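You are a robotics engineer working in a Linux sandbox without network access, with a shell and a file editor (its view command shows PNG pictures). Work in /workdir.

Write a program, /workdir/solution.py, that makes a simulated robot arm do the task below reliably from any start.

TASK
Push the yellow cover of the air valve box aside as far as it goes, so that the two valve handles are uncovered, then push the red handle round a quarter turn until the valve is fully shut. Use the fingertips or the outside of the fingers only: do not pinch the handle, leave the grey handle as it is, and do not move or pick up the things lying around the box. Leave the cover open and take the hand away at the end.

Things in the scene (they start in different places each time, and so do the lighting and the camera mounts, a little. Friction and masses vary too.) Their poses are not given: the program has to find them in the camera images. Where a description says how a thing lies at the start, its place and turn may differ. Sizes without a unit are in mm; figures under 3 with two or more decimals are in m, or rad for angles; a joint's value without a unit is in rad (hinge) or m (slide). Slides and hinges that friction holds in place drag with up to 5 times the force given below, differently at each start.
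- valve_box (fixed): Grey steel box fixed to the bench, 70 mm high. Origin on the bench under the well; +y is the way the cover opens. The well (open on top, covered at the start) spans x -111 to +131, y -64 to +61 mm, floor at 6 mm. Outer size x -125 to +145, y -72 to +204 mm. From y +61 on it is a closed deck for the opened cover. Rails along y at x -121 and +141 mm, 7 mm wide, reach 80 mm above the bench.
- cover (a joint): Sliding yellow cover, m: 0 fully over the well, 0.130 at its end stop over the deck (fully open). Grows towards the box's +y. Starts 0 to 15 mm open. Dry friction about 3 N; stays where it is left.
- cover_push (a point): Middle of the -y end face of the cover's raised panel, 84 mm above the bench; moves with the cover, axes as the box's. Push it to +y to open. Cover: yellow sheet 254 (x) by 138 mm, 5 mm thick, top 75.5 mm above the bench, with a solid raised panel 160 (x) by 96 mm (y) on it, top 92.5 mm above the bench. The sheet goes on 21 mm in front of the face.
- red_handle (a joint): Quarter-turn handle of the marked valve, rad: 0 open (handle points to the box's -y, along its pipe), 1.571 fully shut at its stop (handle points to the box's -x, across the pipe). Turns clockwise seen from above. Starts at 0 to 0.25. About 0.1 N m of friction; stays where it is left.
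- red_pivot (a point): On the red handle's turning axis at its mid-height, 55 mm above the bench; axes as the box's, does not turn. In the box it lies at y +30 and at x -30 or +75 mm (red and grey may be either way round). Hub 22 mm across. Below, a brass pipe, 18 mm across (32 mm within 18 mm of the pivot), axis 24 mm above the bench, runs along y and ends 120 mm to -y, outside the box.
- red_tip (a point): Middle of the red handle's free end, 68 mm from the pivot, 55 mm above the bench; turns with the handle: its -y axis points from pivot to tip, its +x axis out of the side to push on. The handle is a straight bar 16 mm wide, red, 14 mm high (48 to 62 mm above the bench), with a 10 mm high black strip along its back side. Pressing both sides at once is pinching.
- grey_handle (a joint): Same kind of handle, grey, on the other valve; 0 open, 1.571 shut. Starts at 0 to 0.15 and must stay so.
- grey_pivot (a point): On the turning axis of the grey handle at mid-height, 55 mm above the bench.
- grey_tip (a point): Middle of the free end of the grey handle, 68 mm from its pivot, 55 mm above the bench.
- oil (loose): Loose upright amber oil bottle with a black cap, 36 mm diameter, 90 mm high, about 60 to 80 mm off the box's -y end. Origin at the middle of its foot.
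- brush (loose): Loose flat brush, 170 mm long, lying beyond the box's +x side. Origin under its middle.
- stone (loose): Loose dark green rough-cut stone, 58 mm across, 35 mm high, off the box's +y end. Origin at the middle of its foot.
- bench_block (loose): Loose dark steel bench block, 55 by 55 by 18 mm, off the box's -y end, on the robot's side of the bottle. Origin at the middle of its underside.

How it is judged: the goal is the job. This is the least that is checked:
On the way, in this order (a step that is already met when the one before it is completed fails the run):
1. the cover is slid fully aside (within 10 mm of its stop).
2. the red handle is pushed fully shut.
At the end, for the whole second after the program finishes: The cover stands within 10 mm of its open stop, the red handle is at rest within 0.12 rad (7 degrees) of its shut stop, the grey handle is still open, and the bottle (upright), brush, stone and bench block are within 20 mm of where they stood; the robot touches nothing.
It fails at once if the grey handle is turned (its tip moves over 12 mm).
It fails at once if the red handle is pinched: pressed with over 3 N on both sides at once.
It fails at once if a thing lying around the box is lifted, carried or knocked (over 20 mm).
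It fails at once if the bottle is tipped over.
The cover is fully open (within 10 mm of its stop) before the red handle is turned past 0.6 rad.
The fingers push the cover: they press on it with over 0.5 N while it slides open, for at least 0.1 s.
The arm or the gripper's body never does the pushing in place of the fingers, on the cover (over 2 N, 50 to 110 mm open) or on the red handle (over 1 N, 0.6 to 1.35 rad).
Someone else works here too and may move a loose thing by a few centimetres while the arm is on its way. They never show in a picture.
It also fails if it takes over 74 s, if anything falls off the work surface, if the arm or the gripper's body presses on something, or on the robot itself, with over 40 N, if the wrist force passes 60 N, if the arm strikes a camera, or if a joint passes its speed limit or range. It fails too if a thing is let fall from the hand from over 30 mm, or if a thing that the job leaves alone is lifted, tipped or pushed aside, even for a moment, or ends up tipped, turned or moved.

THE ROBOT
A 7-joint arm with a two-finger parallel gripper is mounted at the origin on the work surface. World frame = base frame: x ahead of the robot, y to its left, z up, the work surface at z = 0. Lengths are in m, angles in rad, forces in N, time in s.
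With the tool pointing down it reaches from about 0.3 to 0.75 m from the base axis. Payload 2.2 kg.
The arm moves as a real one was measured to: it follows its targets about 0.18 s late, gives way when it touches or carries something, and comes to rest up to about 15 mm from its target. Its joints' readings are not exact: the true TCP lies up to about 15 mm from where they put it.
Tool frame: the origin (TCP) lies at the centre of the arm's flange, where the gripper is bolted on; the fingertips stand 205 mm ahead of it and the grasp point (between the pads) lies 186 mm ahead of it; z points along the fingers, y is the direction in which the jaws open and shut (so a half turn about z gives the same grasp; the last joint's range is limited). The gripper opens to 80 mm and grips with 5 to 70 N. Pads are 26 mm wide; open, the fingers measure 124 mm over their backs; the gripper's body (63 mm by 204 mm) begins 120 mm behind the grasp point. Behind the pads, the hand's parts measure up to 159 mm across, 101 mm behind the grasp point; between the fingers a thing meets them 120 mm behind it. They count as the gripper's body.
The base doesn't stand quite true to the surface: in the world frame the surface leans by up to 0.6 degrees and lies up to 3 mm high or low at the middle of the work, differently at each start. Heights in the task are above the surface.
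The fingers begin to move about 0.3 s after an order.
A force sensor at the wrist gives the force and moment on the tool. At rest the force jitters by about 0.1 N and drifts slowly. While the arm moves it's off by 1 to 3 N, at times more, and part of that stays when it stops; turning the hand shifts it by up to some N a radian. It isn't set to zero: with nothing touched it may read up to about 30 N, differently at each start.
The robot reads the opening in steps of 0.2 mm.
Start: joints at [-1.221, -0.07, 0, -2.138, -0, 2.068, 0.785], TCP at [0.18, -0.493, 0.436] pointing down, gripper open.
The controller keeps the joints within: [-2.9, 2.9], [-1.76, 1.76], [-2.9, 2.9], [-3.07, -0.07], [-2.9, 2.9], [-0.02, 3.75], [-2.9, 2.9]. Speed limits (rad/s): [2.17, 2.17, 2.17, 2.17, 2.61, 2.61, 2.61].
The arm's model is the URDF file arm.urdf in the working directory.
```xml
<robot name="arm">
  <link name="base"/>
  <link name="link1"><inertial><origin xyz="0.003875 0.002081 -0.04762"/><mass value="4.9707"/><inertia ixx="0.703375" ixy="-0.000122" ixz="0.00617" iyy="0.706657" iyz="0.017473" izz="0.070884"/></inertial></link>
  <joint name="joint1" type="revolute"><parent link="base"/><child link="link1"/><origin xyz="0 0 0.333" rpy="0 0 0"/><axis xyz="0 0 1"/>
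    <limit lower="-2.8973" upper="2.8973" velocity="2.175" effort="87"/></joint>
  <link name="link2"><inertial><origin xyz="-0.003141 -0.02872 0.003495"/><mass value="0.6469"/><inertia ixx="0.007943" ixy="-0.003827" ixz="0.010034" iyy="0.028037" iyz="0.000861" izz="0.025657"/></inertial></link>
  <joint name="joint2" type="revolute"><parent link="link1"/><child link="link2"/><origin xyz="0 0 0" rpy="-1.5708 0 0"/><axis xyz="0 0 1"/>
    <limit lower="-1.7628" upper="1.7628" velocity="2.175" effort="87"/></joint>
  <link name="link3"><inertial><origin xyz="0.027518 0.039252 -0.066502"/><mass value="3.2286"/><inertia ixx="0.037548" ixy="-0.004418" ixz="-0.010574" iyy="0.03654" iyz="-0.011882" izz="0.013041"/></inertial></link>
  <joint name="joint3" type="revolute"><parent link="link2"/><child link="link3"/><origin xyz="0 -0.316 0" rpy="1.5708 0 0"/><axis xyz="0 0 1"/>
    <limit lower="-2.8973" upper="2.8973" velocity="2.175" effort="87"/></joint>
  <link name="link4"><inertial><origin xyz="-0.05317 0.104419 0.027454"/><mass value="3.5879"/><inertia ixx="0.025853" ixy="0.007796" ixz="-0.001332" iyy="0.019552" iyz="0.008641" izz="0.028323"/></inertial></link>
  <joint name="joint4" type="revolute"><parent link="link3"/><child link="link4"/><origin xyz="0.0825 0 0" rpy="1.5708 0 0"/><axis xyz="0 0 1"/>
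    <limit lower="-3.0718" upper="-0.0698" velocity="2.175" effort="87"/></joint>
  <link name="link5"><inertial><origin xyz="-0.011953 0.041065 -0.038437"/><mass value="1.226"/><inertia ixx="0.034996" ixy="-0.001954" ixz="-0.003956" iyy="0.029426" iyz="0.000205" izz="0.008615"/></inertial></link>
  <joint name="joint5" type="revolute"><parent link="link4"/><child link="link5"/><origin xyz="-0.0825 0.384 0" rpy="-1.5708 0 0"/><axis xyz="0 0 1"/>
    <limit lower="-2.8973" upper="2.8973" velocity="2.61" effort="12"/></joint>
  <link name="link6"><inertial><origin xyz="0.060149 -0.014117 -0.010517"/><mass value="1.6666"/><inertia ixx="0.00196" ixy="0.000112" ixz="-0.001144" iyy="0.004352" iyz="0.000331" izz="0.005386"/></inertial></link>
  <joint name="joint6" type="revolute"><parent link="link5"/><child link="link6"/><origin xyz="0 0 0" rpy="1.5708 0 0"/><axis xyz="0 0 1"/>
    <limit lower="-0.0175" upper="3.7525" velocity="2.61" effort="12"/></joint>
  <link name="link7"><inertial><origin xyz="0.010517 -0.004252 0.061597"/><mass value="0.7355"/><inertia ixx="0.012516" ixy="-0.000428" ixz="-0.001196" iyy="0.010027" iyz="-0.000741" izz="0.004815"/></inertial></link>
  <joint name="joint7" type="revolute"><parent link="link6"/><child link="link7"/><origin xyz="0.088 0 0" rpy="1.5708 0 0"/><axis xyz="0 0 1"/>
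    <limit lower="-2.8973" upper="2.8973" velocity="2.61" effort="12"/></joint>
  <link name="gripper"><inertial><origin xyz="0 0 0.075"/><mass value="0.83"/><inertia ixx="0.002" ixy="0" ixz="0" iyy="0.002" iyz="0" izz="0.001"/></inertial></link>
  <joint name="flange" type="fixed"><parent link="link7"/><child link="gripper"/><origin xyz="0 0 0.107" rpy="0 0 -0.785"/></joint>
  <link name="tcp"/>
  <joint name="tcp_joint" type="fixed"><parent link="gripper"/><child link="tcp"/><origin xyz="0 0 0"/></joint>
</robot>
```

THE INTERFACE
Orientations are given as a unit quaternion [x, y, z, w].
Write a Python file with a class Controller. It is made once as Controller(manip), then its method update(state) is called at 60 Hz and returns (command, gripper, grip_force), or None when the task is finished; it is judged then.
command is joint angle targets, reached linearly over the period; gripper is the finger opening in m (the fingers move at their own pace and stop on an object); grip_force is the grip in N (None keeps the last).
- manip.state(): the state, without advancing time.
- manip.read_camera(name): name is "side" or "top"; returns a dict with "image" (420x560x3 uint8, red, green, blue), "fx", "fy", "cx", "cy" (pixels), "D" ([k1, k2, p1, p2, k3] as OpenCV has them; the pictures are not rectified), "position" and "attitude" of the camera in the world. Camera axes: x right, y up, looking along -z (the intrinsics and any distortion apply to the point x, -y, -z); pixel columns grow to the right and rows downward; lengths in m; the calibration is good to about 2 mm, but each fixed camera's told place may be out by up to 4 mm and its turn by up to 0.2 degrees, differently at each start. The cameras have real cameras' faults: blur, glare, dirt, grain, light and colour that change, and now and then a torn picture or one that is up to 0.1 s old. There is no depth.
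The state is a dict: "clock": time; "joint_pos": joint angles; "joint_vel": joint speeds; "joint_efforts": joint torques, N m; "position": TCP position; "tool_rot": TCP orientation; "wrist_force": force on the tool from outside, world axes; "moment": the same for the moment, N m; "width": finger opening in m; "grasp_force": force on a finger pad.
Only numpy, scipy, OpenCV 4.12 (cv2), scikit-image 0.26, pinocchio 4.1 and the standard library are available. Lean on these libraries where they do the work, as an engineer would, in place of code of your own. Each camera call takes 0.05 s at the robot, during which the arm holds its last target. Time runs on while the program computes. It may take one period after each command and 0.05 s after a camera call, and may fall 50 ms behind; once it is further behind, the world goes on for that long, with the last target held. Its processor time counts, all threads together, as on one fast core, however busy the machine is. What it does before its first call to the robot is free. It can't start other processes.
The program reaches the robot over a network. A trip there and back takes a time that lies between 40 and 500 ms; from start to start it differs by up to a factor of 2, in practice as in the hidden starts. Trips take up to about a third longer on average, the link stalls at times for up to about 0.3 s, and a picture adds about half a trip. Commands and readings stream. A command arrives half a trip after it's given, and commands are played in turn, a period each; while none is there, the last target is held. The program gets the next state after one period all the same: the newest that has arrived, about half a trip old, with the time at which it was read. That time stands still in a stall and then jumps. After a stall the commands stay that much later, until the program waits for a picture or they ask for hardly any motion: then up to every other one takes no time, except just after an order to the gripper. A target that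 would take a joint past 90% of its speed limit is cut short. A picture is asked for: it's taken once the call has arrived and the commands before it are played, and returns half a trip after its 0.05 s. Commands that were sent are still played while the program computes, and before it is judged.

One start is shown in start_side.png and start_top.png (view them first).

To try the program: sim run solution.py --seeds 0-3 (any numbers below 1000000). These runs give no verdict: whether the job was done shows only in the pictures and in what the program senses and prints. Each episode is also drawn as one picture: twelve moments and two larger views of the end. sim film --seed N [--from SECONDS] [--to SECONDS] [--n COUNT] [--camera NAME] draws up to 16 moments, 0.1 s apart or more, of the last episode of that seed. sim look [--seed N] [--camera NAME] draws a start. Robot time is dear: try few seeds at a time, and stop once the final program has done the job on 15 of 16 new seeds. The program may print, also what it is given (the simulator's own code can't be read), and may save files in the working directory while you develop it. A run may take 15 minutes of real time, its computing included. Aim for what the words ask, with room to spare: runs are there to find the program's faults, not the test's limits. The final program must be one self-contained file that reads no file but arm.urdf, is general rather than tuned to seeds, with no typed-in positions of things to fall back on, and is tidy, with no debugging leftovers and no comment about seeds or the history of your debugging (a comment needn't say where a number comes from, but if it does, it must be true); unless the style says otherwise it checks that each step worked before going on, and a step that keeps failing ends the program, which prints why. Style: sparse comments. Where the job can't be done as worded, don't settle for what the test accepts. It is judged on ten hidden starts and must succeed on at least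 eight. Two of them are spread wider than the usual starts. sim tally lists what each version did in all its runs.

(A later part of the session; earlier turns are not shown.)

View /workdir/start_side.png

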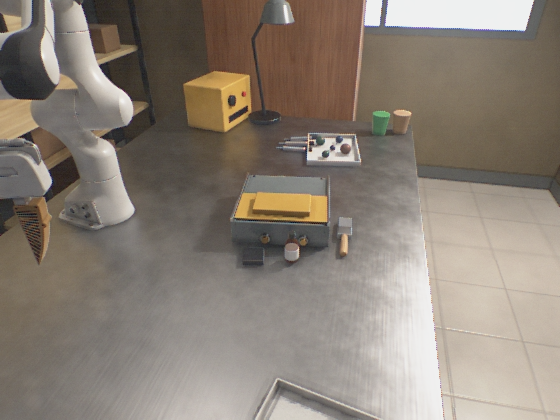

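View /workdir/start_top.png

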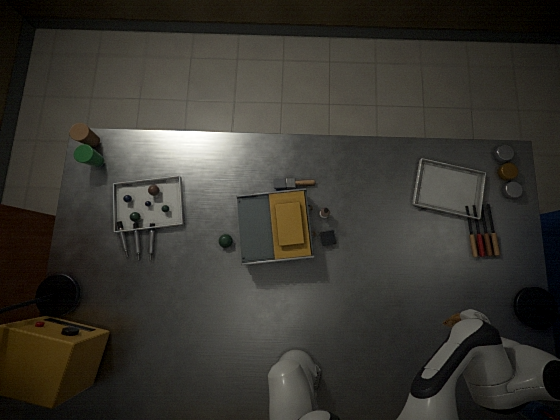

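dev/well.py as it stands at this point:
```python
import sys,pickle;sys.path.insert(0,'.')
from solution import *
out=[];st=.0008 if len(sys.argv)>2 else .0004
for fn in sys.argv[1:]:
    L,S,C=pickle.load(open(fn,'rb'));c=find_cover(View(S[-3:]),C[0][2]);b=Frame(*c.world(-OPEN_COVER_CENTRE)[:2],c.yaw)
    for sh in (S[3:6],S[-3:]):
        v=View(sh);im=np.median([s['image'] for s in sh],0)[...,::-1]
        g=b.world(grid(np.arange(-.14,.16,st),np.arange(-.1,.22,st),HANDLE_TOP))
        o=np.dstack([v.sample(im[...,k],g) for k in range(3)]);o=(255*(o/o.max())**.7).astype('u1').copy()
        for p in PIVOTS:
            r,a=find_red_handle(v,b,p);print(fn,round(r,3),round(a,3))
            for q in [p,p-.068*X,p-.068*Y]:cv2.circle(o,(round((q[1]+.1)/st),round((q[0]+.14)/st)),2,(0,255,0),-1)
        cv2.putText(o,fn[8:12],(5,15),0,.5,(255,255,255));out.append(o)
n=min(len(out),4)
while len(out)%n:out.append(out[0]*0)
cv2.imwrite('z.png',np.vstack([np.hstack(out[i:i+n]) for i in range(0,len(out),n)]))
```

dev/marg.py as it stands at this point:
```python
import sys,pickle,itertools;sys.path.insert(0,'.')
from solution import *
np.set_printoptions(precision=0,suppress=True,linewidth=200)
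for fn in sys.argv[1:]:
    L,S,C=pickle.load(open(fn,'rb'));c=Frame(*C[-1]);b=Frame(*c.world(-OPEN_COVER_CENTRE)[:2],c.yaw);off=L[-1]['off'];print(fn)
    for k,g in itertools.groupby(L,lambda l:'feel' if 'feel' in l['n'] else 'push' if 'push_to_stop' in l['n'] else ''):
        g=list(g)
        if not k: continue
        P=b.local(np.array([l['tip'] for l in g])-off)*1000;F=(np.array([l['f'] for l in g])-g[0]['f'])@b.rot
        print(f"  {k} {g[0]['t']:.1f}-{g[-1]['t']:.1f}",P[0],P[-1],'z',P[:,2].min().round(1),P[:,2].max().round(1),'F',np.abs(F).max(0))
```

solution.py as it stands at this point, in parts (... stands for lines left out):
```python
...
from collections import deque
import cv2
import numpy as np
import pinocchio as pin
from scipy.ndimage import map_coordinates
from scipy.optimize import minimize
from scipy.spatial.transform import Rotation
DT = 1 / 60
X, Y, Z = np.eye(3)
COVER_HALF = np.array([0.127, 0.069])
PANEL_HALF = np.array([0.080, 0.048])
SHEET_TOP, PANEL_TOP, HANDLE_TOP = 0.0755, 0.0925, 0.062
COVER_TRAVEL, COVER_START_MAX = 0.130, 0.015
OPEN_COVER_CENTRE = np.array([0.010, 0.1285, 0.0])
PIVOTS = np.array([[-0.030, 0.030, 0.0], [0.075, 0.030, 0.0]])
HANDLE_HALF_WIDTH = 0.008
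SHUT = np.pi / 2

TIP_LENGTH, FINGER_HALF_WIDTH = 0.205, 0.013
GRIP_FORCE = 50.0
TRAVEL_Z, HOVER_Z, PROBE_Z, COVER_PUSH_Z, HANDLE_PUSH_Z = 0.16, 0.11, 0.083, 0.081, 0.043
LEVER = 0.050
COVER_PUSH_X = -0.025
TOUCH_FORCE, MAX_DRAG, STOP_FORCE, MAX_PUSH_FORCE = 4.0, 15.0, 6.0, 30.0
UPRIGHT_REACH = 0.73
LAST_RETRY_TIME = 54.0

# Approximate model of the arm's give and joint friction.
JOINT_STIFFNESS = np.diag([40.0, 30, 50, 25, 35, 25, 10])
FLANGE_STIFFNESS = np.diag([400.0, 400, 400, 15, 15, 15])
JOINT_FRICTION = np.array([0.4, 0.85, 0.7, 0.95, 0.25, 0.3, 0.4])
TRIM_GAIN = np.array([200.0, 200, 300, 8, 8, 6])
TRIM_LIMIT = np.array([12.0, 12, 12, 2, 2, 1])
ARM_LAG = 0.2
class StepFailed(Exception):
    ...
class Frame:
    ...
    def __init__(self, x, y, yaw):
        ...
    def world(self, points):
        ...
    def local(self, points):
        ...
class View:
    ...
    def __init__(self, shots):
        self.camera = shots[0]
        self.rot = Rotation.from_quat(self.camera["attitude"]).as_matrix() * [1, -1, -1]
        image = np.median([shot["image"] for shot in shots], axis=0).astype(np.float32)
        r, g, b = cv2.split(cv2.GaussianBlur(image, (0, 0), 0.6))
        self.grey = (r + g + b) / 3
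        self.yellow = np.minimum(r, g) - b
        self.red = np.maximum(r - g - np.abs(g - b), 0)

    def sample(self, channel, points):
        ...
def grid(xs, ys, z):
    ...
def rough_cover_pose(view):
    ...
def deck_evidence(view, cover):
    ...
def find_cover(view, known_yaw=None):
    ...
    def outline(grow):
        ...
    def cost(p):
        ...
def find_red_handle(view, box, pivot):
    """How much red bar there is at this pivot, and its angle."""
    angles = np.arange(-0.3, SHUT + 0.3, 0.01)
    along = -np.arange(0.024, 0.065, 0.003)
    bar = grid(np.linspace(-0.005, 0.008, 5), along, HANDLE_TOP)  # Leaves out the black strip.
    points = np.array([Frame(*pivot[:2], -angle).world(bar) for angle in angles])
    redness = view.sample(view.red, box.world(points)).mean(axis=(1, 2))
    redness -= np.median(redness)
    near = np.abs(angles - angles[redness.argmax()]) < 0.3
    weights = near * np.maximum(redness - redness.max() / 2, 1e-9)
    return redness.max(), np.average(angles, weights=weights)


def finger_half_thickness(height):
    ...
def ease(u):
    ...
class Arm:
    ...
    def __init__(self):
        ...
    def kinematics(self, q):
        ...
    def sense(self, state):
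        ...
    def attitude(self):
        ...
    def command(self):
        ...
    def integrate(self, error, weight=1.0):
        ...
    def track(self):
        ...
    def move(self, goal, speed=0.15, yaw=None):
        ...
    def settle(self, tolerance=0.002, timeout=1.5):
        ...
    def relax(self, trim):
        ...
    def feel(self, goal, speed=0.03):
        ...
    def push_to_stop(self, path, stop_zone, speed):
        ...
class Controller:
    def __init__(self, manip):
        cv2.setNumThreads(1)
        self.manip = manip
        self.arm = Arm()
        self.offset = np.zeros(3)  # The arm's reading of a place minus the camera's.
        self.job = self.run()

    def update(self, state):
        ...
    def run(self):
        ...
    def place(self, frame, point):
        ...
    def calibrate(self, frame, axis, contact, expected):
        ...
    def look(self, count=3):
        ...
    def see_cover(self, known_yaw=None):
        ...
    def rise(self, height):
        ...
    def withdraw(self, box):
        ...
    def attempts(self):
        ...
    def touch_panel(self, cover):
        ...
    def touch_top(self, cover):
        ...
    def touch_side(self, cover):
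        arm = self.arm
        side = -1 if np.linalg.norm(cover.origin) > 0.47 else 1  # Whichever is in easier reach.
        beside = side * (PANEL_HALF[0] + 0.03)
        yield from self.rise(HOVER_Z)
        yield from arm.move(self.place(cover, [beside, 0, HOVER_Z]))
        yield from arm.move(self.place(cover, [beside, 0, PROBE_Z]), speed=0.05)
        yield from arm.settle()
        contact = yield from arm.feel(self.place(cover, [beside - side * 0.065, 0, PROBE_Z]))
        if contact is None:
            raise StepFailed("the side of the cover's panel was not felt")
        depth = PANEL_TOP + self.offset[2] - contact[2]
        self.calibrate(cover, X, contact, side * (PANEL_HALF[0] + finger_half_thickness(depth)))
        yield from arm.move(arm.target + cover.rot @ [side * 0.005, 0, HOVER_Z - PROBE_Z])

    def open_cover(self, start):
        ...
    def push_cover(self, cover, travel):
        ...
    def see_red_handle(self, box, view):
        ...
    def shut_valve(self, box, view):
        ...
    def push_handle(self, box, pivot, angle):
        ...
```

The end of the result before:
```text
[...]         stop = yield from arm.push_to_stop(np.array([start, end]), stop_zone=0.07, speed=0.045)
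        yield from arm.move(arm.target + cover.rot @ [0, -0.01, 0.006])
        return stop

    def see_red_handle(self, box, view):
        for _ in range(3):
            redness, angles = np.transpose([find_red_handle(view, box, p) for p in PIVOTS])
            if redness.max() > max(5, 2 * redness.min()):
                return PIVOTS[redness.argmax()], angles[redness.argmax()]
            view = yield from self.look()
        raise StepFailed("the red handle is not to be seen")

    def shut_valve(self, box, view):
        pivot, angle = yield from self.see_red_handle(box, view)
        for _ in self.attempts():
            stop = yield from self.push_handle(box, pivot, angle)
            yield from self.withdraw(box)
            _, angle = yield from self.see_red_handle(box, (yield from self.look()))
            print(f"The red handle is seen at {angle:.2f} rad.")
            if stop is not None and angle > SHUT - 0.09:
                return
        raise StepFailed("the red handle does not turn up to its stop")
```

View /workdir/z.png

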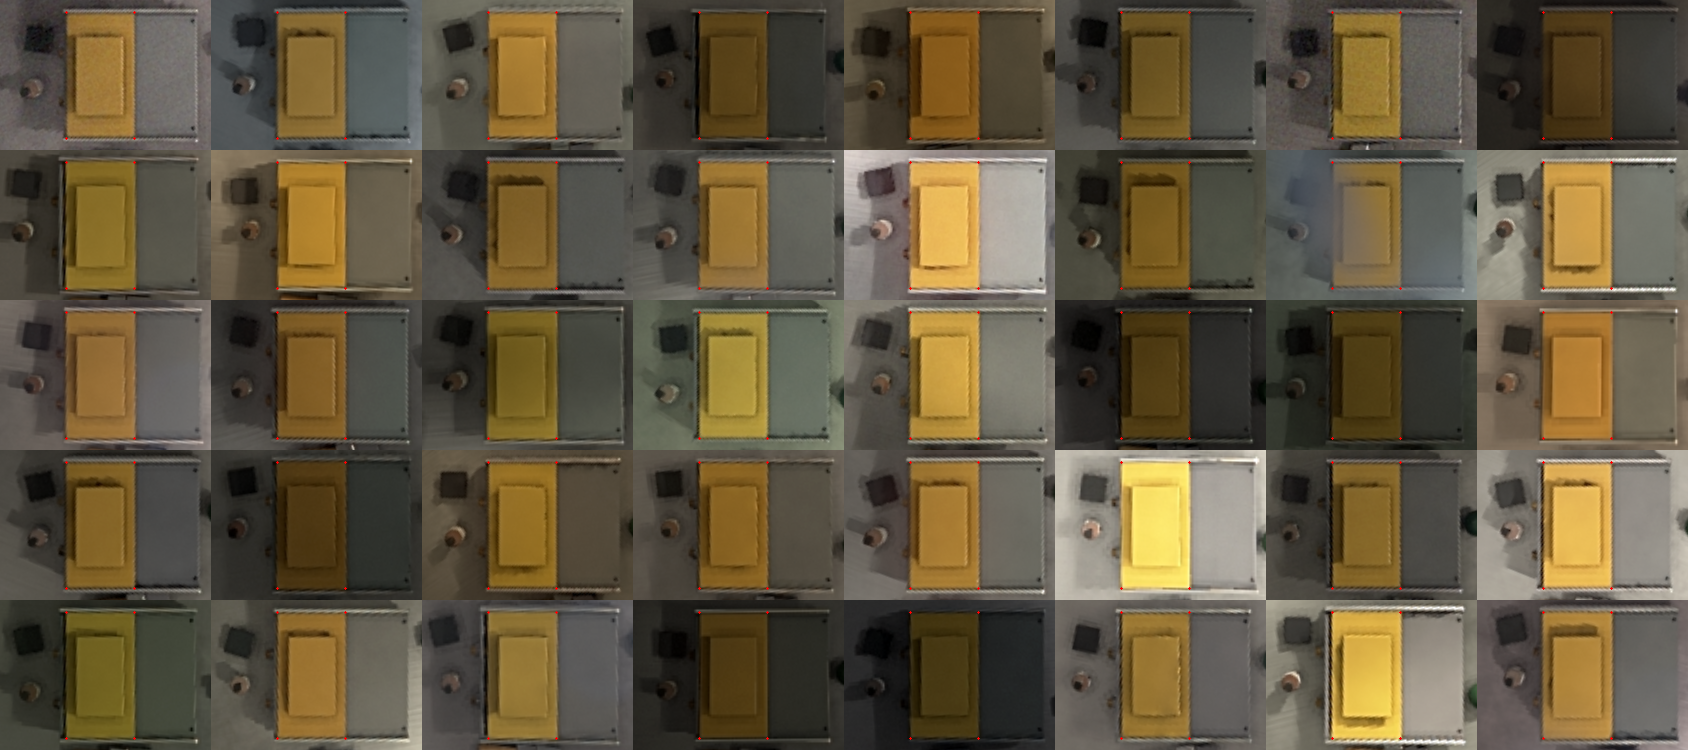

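```bash
cd /workdir; sim run dev/try.py --seeds 39,29,36,25;  python3 dev/well.py $(ls -t dev/log*|head -4) >/dev/null; python3 dev/marg.py $(ls -t dev/log*|head -4)
```

View /workdir/z.png

```text
seed 39: ran (40.49 s, 0.11 s of it while the program computed)
  peaks (forces smoothed over 0.04 s; joint_speed as a share of its limit): {'wrist_N': 31.08, 'joint_speed': 0.35}
  printed:
    t1.0 cover [471.9 -46.8   0. ] 16.5 delay 0.38
    t6.3 off [0.  0.  6.4] contact [ 1.3  0.8 92.5]
    t12.6 off [8.7 0.  6.4] contact [-85.5  -3.   84.8]
    t26.0 cover [436.6  71.6   0. ] 16.7 delay 0.4
    The cover slid 124 mm, up to its stop.
    t26.0 off [ 8.7 -2.7  6.4] contact [-22.8 -61.   82.1]
    red [(8.641, 0.095), (0.206, 1.85)]
    red [(36.347, 1.543), (0.192, 1.848)]
    The red handle is seen at 1.54 rad.
    Done: the cover is open and the red valve is shut.
    dev/log_4719.pkl
seed 29: ran (37.45 s, 0.12 s of it while the program computed)
  peaks (forces smoothed over 0.04 s; joint_speed as a share of its limit): {'wrist_N': 26.19, 'joint_speed': 0.4}
  printed:
    t1.0 cover [554.9  57.3   0. ] -10.1 delay 0.38
    t6.0 off [0.  0.  7.7] contact [-0.1  0.3 92.5]
    t10.9 off [10.9 -0.   7.7] contact [-85.8   1.1  84.1]
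    t23.3 cover [576.1 180.2   0. ] -10.1 delay 0.4
    The cover slid 125 mm, up to its stop.
    t23.3 off [10.9  3.   7.7] contact [-25.3 -61.   80.1]
    red [(0.8, 1.772), (43.156, 0.061)]
    red [(0.707, 0.786), (42.509, 1.555)]
    The red handle is seen at 1.55 rad.
    Done: the cover is open and the red valve is shut.
    dev/log_5548.pkl
seed 36: ran (39.07 s, 0.16 s of it while the program computed)
  peaks (forces smoothed over 0.04 s; joint_speed as a share of its limit): {'wrist_N': 26.78, 'joint_speed': 0.52}
  printed:
    t0.8 cover [ 641.3 -117.5    0. ] -10.6 delay 0.34
    t5.6 off [0.  0.  9.9] contact [ 0.3 -0.2 92.5]
    t11.3 off [11.8 -0.   9.9] contact [-86.1  -0.5  83.4]
    t24.5 cover [664.9   8.8   0. ] -10.5 delay 0.38
    The cover slid 129 mm, up to its stop.
    t24.5 off [11.8  3.   9.9] contact [-24.4 -61.   81.2]
    red [(0.191, 1.173), (45.279, 0.096)]
    red [(0.089, 0.709), (49.455, 1.526)]
    The red handle is seen at 1.53 rad.
    Done: the cover is open and the red valve is shut.
    dev/log_6412.pkl
seed 25: ran (38.96 s, 0.09 s of it while the program computed)
  peaks (forces smoothed over 0.04 s; joint_speed as a share of its limit): {'wrist_N': 24.69, 'joint_speed': 0.37}
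  printed:
    t1.1 cover [ 407.8 -229.4    0. ] -29.1 delay 0.41
    t5.7 off [0.  0.  8.8] contact [ 0.9  2.2 92.5]
    t11.6 off [11.9  0.   8.8] contact [84.5 -1.4 87. ]
    t23.9 cover [ 467.7 -121.6    0. ] -29.2 delay 0.44
    The cover slid 123 mm, up to its stop.
    t23.9 off [11.9  1.   8.8] contact [-24.  -61.   80.7]
    red [(2.333, 0.136), (38.291, 0.01)]
    red [(1.573, 0.127), (36.163, 1.523)]
    The red handle is seen at 1.52 rad.
    Done: the cover is open and the red valve is shut.
    dev/log_4078.pkl
seed 25 drawn, picture: /workdir/pics/film_13_25.png
seed 29 drawn, picture: /workdir/pics/film_13_29.png
seed 36 drawn, picture: /workdir/pics/film_13_36.png
seed 39 drawn, picture: /workdir/pics/film_13_39.png
4 run
dev/log_4078.pkl
  feel 3.9-5.7 [ -4.   8. 119.] [-1.  6. 92.] z 92.1 118.9 F [ 5.  1. 14.]
  feel 9.9-11.6 [109.   3.  80.] [93.  3. 89.] z 79.7 89.2 F [8. 1. 1.]
  feel 13.9-15.3 [-12. -70. 111.] [-17. -69.  83.] z 83.4 111.2 F [1. 1. 1.]
  push 15.3-19.8 [-17. -69.  83.] [-14.  68.  81.] z 79.8 82.7 F [ 2. 24.  4.]
  feel 26.0-28.0 [104. -30.  92.] [103. -30.  45.] z 45.2 92.3 F [1. 1. 1.]
  push 28.1-33.0 [103. -30.  45.] [32.  7. 37.] z 36.1 48.1 F [ 8. 21.  8.]
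dev/log_5548.pkl
  feel 4.2-5.9 [ -1.   5. 119.] [-0.  1. 92.] z 92.1 119.9 F [ 4.  1. 11.]
  feel 8.6-10.9 [-112.    1.   83.] [-75.   2.  84.] z 82.3 84.5 F [8. 1. 4.]
  feel 12.8-14.1 [-15. -73. 112.] [-15. -73.  83.] z 83.3 112.3 F [1. 1. 1.]
  push 14.2-19.3 [-15. -73.  83.] [-15.  68.  80.] z 79.8 82.9 F [ 4. 26.  3.]
  feel 25.8-27.8 [100. -30.  91.] [101. -31.  45.] z 45.0 91.5 F [1. 0. 0.]
  push 27.9-31.8 [101. -31.  45.] [38.  6. 43.] z 40.7 45.2 F [ 4. 14.  2.]
dev/log_6412.pkl
  feel 4.0-5.6 [ -2.   2. 117.] [-2. -3. 92.] z 92.3 118.5 F [3. 0. 7.]
  feel 9.1-11.3 [-112.   -3.   81.] [-76.  -4.  84.] z 81.1 86.8 F [8. 1. 4.]
  feel 14.0-15.2 [-13. -78. 110.] [-17. -77.  83.] z 83.4 109.6 F [1. 1. 1.]
  push 15.2-20.4 [-17. -77.  83.] [-14.  68.  81.] z 78.5 82.9 F [ 3. 27.  6.]
  feel 27.2-29.2 [ 98. -31.  91.] [100. -31.  45.] z 45.2 91.3 F [1. 0. 1.]
  push 29.2-33.4 [100. -31.  45.] [35.  7. 43.] z 41.4 46.3 F [ 7. 19.  6.]
dev/log_4719.pkl
  feel 4.5-6.3 [  1.  12. 121.] [ 2.  8. 92.] z 92.2 121.3 F [ 4.  2. 12.]
  feel 10.4-12.6 [-108.    7.   81.] [-75.   5.  85.] z 80.7 86.2 F [9. 2. 5.]
  feel 15.9-17.3 [-17. -67. 106.] [-18. -66.  83.] z 83.4 106.5 F [1. 1. 1.]
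  push 17.4-22.2 [-18. -66.  83.] [-13.  68.  82.] z 76.3 82.8 F [ 3. 27.  7.]
  feel 28.1-30.1 [ -5. -32.  94.] [ -5. -31.  45.] z 45.2 93.9 F [1. 1. 1.]
  push 30.1-35.0 [ -5. -31.  45.] [-71.   7.  37.] z 30.2 49.1 F [10. 22. 10.]
```

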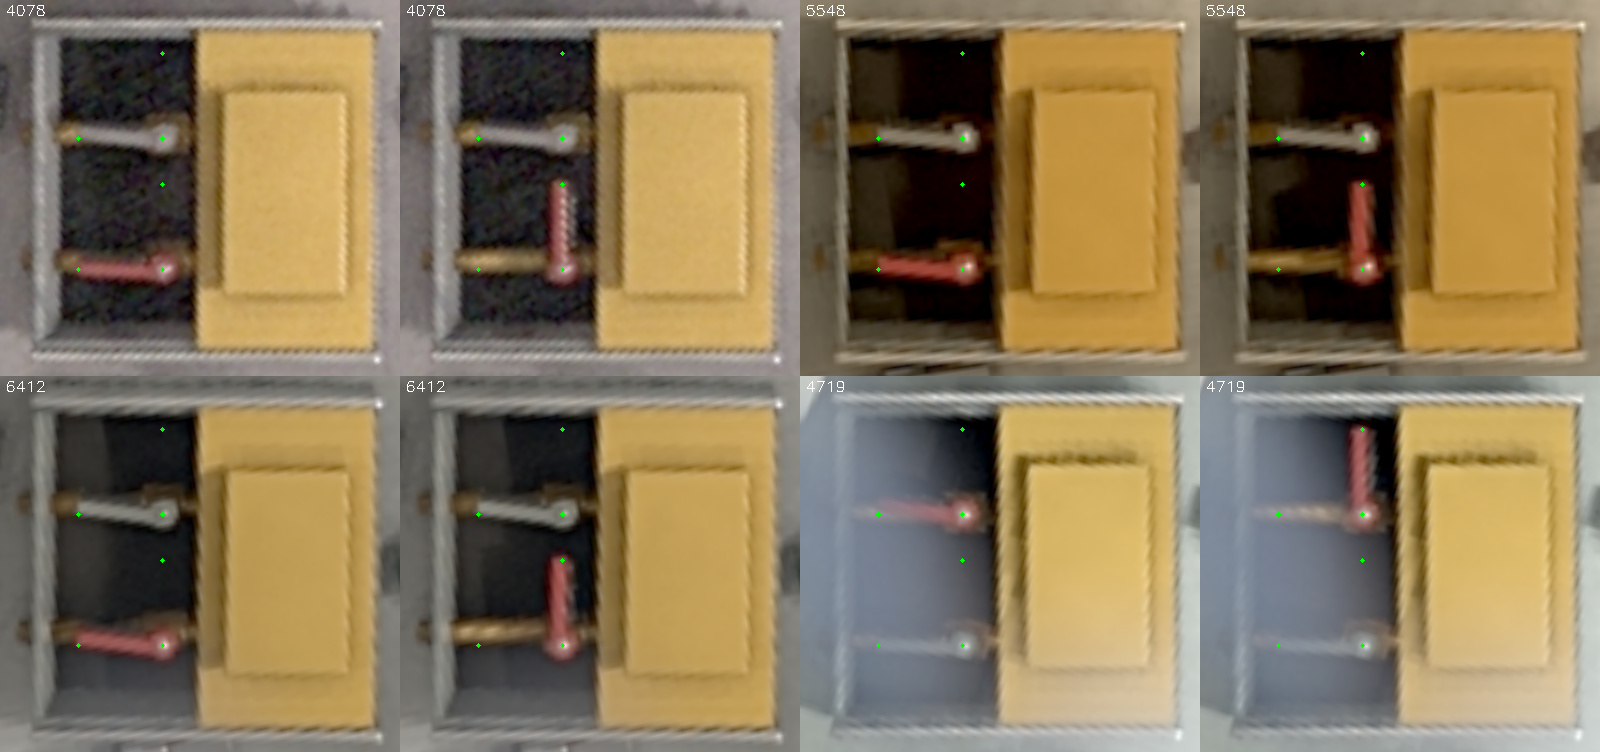

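```bash
cd /workdir; python3 - <<'E'
s=open('solution.py').read()
def rep(a,b):
    global s
    assert s.count(a)==1,a
    s=s.replace(a,b)
rep('''        r, g, b = cv2.split(cv2.GaussianBlur(image, (0, 0), 0.6))
''','''        image = cv2.GaussianBlur(image, (0, 0), 0.6)
        r, g, b = cv2.split(image)
''')
rep('''        self.red = np''','''        # Red is judged against its surroundings, so that a tinted smudge does not hide it.
        r, g, b = cv2.split(image - cv2.medianBlur(image.astype(np.uint8), 17))
        self.red = np''')
rep('''        side = -1 if np.linalg.norm(cover.origin) > 0.47 else 1  # Whichever is in easier reach.
''','''        side = np.copysign(1, cover.local(np.zeros(3))[0])  # The side facing the robot.
''')
open('solution.py','w').write(s)
E
python3 dev/well.py dev/log* | awk '{printf "%s %s %s | ", (NR%4==1?$1:""),$2,$3; if(NR%4==0)print ""}'
python3 - <<'E'
from solution import *
# kinematic check of extreme placements, without the simulator
for x,y,yaw in [(.38,0,0),(.38,-.25,-.9),(.38,-.25,.9),(.4,.2,.9),(.4,.2,-.9),(.7,.2,0),(.7,-.25,-.3),(.68,0,-.9)]:
    a=Arm();a.sense(dict(joint_pos=[-1.221,-.07,0,-2.138,0,2.068,.785],wrist_force=[0,0,0],clock=0));a.live=False
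    c=Frame(x,y,yaw);Q=[];E=0;aside=Frame(0,0,min(np.arctan2(y,x),.15)-.5).world([.48,0,.2])
    for g in [c.world([0,0,.13]),c.world([-.11,0,.083]),c.world([-.025,-.07,.08]),c.world([-.025,.07,.08]),aside,c.world([.1,-.03,.13]),c.world([.1,-.03,.043])]:
        for _ in a.move(g,.3,yaw+np.pi/2): Q.append(a.command());E=max(E,np.linalg.norm(a.kinematics(a.q)[0]-a.target))
    Q=np.array(Q);print(x,y,yaw,'err mm',round(E*1e3,1),'limit margin',min((Q-a.model.lowerPositionLimit).min(),(a.model.upperPositionLimit-Q).min()).round(2),'speed',(np.abs(Q[6:]-Q[:-6]).max()*10).round(2))
E
```

```text
dev/log_4078.pkl 2.366 0.116 |  36.265 0.015 |  1.114 0.167 |  27.375 1.514 | 
dev/log_4719.pkl 14.691 0.117 |  0.3 0.802 |  31.651 1.535 |  0.34 0.685 | 
dev/log_4757.pkl 46.865 0.058 |  0.56 0.311 |  39.69 1.516 |  0.22 -0.112 | 
dev/log_5071.pkl 1.028 0.092 |  35.978 0.033 |  0.99 0.089 |  35.959 1.539 | 
dev/log_5105.pkl 26.191 0.214 |  0.251 0.972 |  27.978 1.522 |  0.306 1.145 | 
dev/log_5548.pkl 0.15 1.703 |  43.148 0.07 |  0.201 1.534 |  36.253 1.546 | 
dev/log_5721.pkl 0.293 1.342 |  37.511 0.157 |  0.493 0.492 |  32.132 1.526 | 
dev/log_5730.pkl 0.344 0.489 |  19.376 0.096 |  0.401 0.51 |  19.383 1.529 | 
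dev/log_5940.pkl 28.204 0.129 |  0.354 0.943 |  27.33 1.519 |  0.49 0.943 | 
dev/log_6407.pkl 39.472 0.129 |  0.187 1.185 |  40.516 1.527 |  0.39 0.2 | 
dev/log_6412.pkl 0.189 1.195 |  43.532 0.099 |  0.045 1.324 |  42.069 1.516 | 
0.38 0 0 err mm 52.5 limit margin 0.05 speed 0.99
0.38 -0.25 -0.9 err mm 0.0 limit margin 0.2 speed 0.93
0.38 -0.25 0.9 err mm 0.0 limit margin 0.11 speed 1.25
0.4 0.2 0.9 err mm 0.0 limit margin 0.19 speed 0.93
0.4 0.2 -0.9 err mm 0.0 limit margin 0.22 speed 1.23
0.7 0.2 0 err mm 0.0 limit margin 0.59 speed 1.57
0.7 -0.25 -0.3 err mm 0.0 limit margin 0.72 speed 1.72
0.68 0 -0.9 err mm 0.0 limit margin 0.71 speed 1.11
```

```bash
cd /workdir; python3 - <<'E'
s=open('solution.py').read()
def rep(a,b):
    global s
    assert s.count(a)==1,a
    s=s.replace(a,b)
rep('''        side = np.copysign(1, cover.local(np.zeros(3))[0])  # The side facing the robot.
''','''        # The side facing the robot gives the cleaner contact, unless it is too close to reach.
        side = np.copysign(1, cover.local(np.zeros(3))[0])
        if np.linalg.norm(cover.world(side * PANEL_HALF[0] * X)) < NEAR_REACH:
            side = -side
''')
rep("UPRIGHT_REACH = 0.73","NEAR_REACH, UPRIGHT_REACH = 0.35, 0.73")
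rep("np.linspace(-0.005, 0.008, 5)","np.linspace(-0.003, 0.008, 5)")
rep("        self.arm = Arm()\n","        self.arm = Arm()\n        self.width = None\n")
open('solution.py','w').write(s)
E
sim run solution.py --seeds 1000-1007
```

```text
seed 1000: ran (39.48 s, 0.06 s of it while the program computed)
  peaks (forces smoothed over 0.04 s; joint_speed as a share of its limit): {'wrist_N': 25.75, 'joint_speed': 0.48}
  printed:
    The cover slid 119 mm, up to its stop.
    The red handle is seen at 1.55 rad.
    Done: the cover is open and the red valve is shut.
seed 1001: ran (42.57 s, 0.06 s of it while the program computed)
  peaks (forces smoothed over 0.04 s; joint_speed as a share of its limit): {'wrist_N': 23.09, 'joint_speed': 0.37}
  printed:
    The cover slid 115 mm, up to its stop.
    The red handle is seen at 1.54 rad.
    Done: the cover is open and the red valve is shut.
seed 1002: ran (38.74 s, 0.11 s of it while the program computed)
  peaks (forces smoothed over 0.04 s; joint_speed as a share of its limit): {'wrist_N': 22.42, 'joint_speed': 0.33}
  printed:
    The cover slid 127 mm, up to its stop.
    The red handle is seen at 1.53 rad.
    Done: the cover is open and the red valve is shut.
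seed 1003: ran (37.53 s, 0.07 s of it while the program computed)
  peaks (forces smoothed over 0.04 s; joint_speed as a share of its limit): {'wrist_N': 23.41, 'joint_speed': 0.35}
  printed:
    The cover slid 127 mm, up to its stop.
    The red handle is seen at 1.56 rad.
    Done: the cover is open and the red valve is shut.
seed 1004: ran (37.13 s, 0.11 s of it while the program computed)
  peaks (forces smoothed over 0.04 s; joint_speed as a share of its limit): {'wrist_N': 19.29, 'joint_speed': 0.34}
  printed:
    The cover slid 117 mm, up to its stop.
    The red handle is seen at 1.55 rad.
    Done: the cover is open and the red valve is shut.
seed 1005: ran (39.59 s, 0.1 s of it while the program computed)
  peaks (forces smoothed over 0.04 s; joint_speed as a share of its limit): {'wrist_N': 27.83, 'joint_speed': 0.43}
  printed:
    The cover slid 126 mm, up to its stop.
    The red handle is seen at 1.56 rad.
    Done: the cover is open and the red valve is shut.
seed 1006: ran (37.7 s)
  peaks (forces smoothed over 0.04 s; joint_speed as a share of its limit): {'wrist_N': 29.12, 'joint_speed': 0.35}
  printed:
    The cover slid 116 mm, up to its stop.
    The red handle is seen at 1.56 rad.
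    Done: the cover is open and the red valve is shut.
seed 1007: ran (41.9 s, 0.05 s of it while the program computed)
  peaks (forces smoothed over 0.04 s; joint_speed as a share of its limit): {'wrist_N': 25.75, 'joint_speed': 0.4}
  printed:
    The cover slid 123 mm, up to its stop.
    The red handle is seen at 1.55 rad.
    Done: the cover is open and the red valve is shut.
seed 1000 drawn, picture: /workdir/pics/film_21_1000.png
seed 1001 drawn, picture: /workdir/pics/film_21_1001.png
seed 1002 drawn, picture: /workdir/pics/film_21_1002.png
seed 1003 drawn, picture: /workdir/pics/film_21_1003.png
seed 1004 drawn, picture: /workdir/pics/film_21_1004.png
seed 1005 drawn, picture: /workdir/pics/film_21_1005.png
seed 1006 drawn, picture: /workdir/pics/film_21_1006.png
seed 1007 drawn, picture: /workdir/pics/film_21_1007.png
8 run
```

```bash
cd /workdir; sim run solution.py --seeds 1008-1015 | grep -v drawn; sim tally; python3 -c "
import cv2,numpy as np,glob
o=[]
for s in range(1000,1016):
    im=cv2.imread(glob.glob(f'pics/film_*_{s}.png')[0])[675+150:675+310,190:440]
    im=cv2.resize((255*(im/255)**.7).astype('u1'),None,fx=1.9,fy=1.9,interpolation=cv2.INTER_CUBIC);cv2.putText(im,str(s),(5,18),0,.6,(0,255,0),2);o.append(im)
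cv2.imwrite('z.png',np.vstack([np.hstack(o[i:i+4]) for i in range(0,16,4)]))"
```

View /workdir/z.png

```text
seed 1008: ran (37.06 s, 0.05 s of it while the program computed)
  peaks (forces smoothed over 0.04 s; joint_speed as a share of its limit): {'wrist_N': 27.57, 'joint_speed': 0.37}
  printed:
    The cover slid 125 mm, up to its stop.
    The red handle is seen at 1.56 rad.
    Done: the cover is open and the red valve is shut.
seed 1009: ran (37.09 s, 0.05 s of it while the program computed)
  peaks (forces smoothed over 0.04 s; joint_speed as a share of its limit): {'wrist_N': 23.39, 'joint_speed': 0.35}
  printed:
    The cover slid 129 mm, up to its stop.
    The red handle is seen at 1.55 rad.
    Done: the cover is open and the red valve is shut.
seed 1010: ran (37.0 s, 0.05 s of it while the program computed)
  peaks (forces smoothed over 0.04 s; joint_speed as a share of its limit): {'wrist_N': 24.23, 'joint_speed': 0.34}
  printed:
    The cover slid 124 mm, up to its stop.
    The red handle is seen at 1.54 rad.
    Done: the cover is open and the red valve is shut.
seed 1011: ran (39.53 s, 0.05 s of it while the program computed)
  peaks (forces smoothed over 0.04 s; joint_speed as a share of its limit): {'wrist_N': 29.64, 'joint_speed': 0.34}
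  printed:
    The cover slid 127 mm, up to its stop.
    The red handle is seen at 1.54 rad.
    Done: the cover is open and the red valve is shut.
seed 1012: ran (40.26 s, 0.05 s of it while the program computed)
  peaks (forces smoothed over 0.04 s; joint_speed as a share of its limit): {'wrist_N': 21.19, 'joint_speed': 0.39}
  printed:
    The cover slid 124 mm, up to its stop.
    The red handle is seen at 1.54 rad.
    Done: the cover is open and the red valve is shut.
seed 1013: ran (38.63 s)
  peaks (forces smoothed over 0.04 s; joint_speed as a share of its limit): {'wrist_N': 23.92, 'joint_speed': 0.37}
  printed:
    The cover slid 121 mm, up to its stop.
    The red handle is seen at 1.54 rad.
    Done: the cover is open and the red valve is shut.
seed 1014: ran (37.68 s, 0.05 s of it while the program computed)
  peaks (forces smoothed over 0.04 s; joint_speed as a share of its limit): {'wrist_N': 20.99, 'joint_speed': 0.38}
  printed:
    The cover slid 126 mm, up to its stop.
    The red handle is seen at 1.55 rad.
    Done: the cover is open and the red valve is shut.
seed 1015: ran (39.33 s, 0.06 s of it while the program computed)
  peaks (forces smoothed over 0.04 s; joint_speed as a share of its limit): {'wrist_N': 20.7, 'joint_speed': 0.35}
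  printed:
    The cover slid 120 mm, up to its stop.
    The red handle is seen at 1.56 rad.
    Done: the cover is open and the red valve is shut.
8 run
version 1, dev/exp0.py: 1 runs, on seeds 0; peak wrist force 1 N, highest fall 0 mm, largest shift of a thing to be left alone 0 mm
version 2, dev/try.py: 1 runs, on seeds 0; peak wrist force 28 N, highest fall 0 mm, largest shift of a thing to be left alone 0 mm
version 3, dev/try.py: 2 runs, on seeds 0-1; peak wrist force 28 N, highest fall 0 mm, largest shift of a thing to be left alone 0 mm
version 4, dev/try.py: 9 runs, on seeds 8-10,14,22,25,29,36,39; peak wrist force 31 N, highest fall 0 mm, largest shift of a thing to be left alone 0 mm
version 5, solution.py as it stands: 16 runs, on seeds 1000-1015; peak wrist force 30 N, highest fall 0 mm, largest shift of a thing to be left alone 0 mm
```

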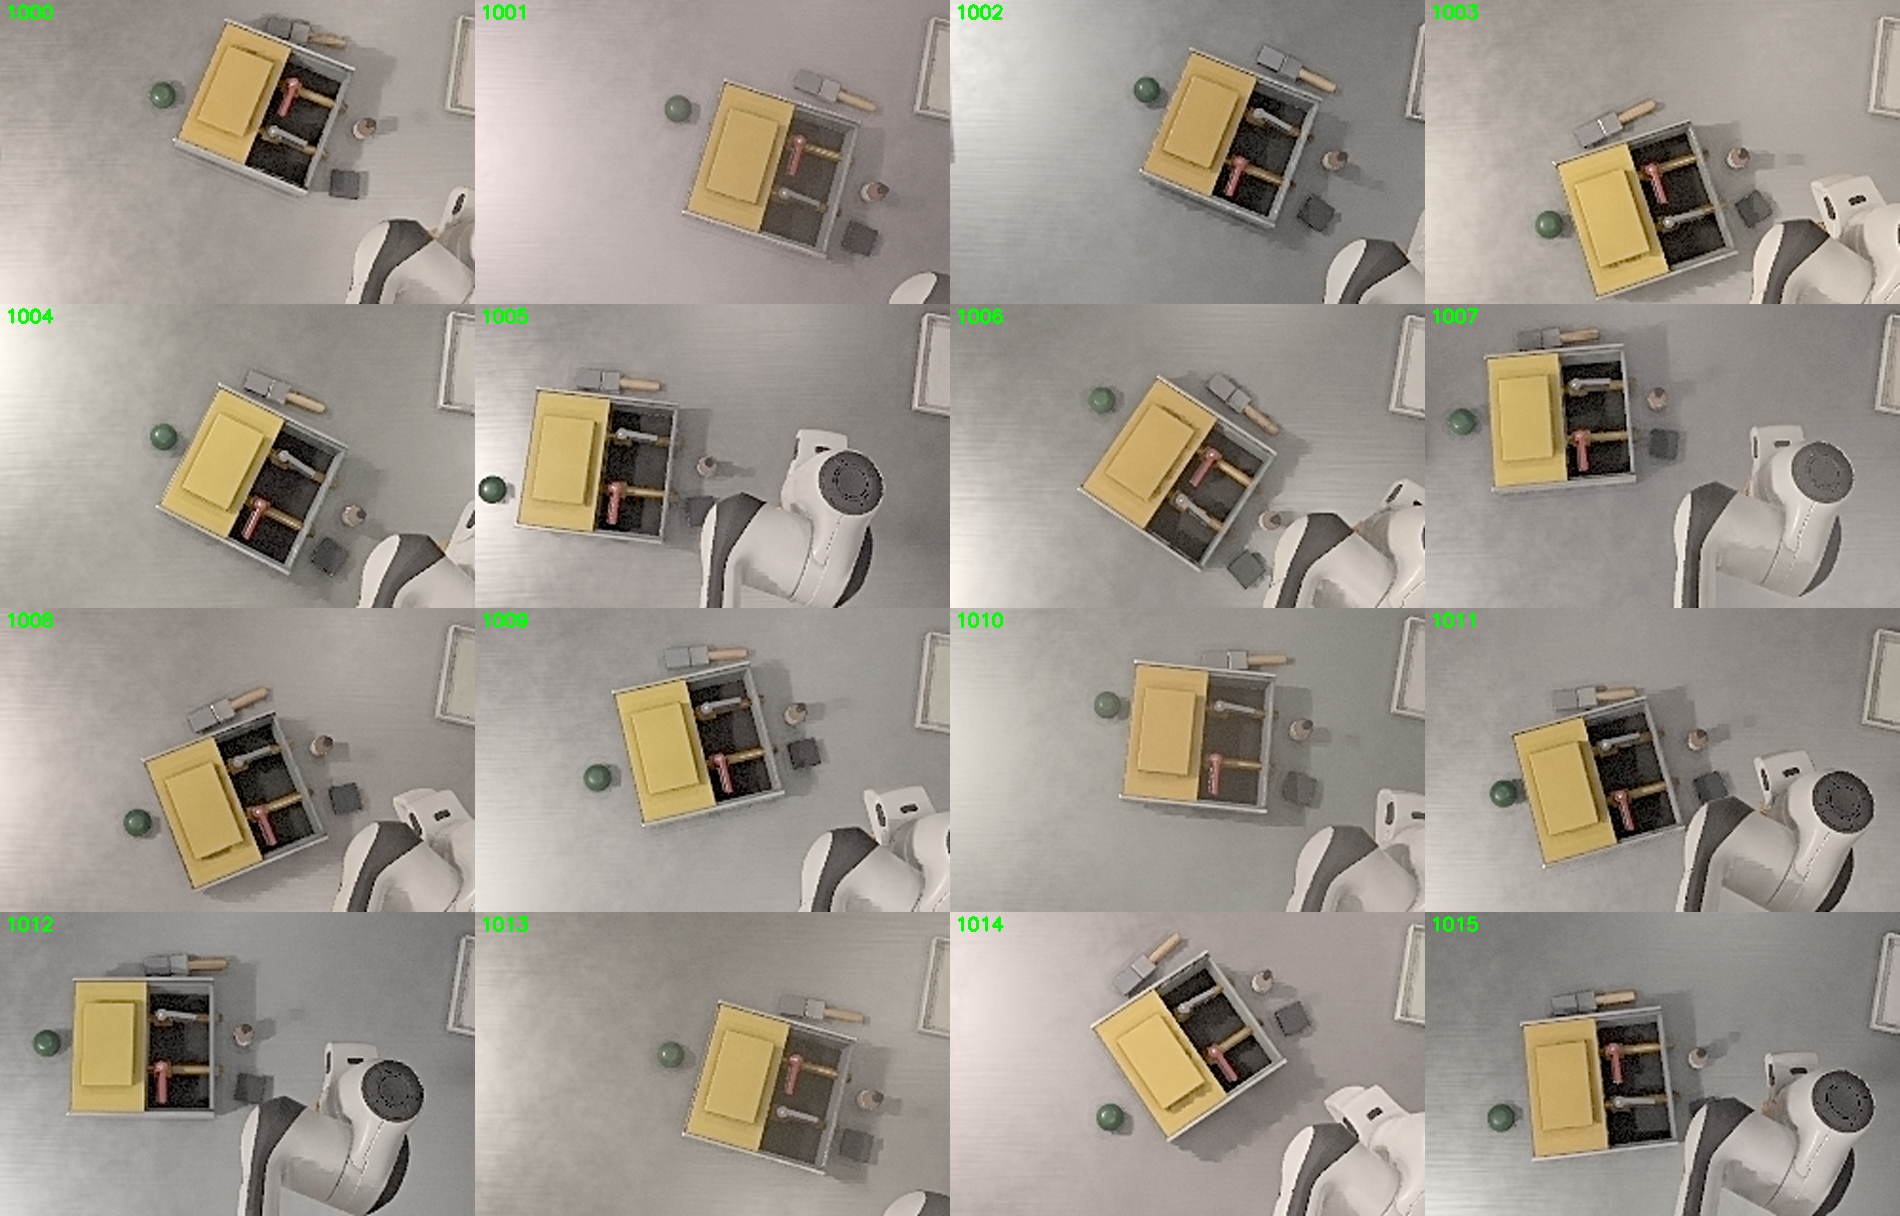

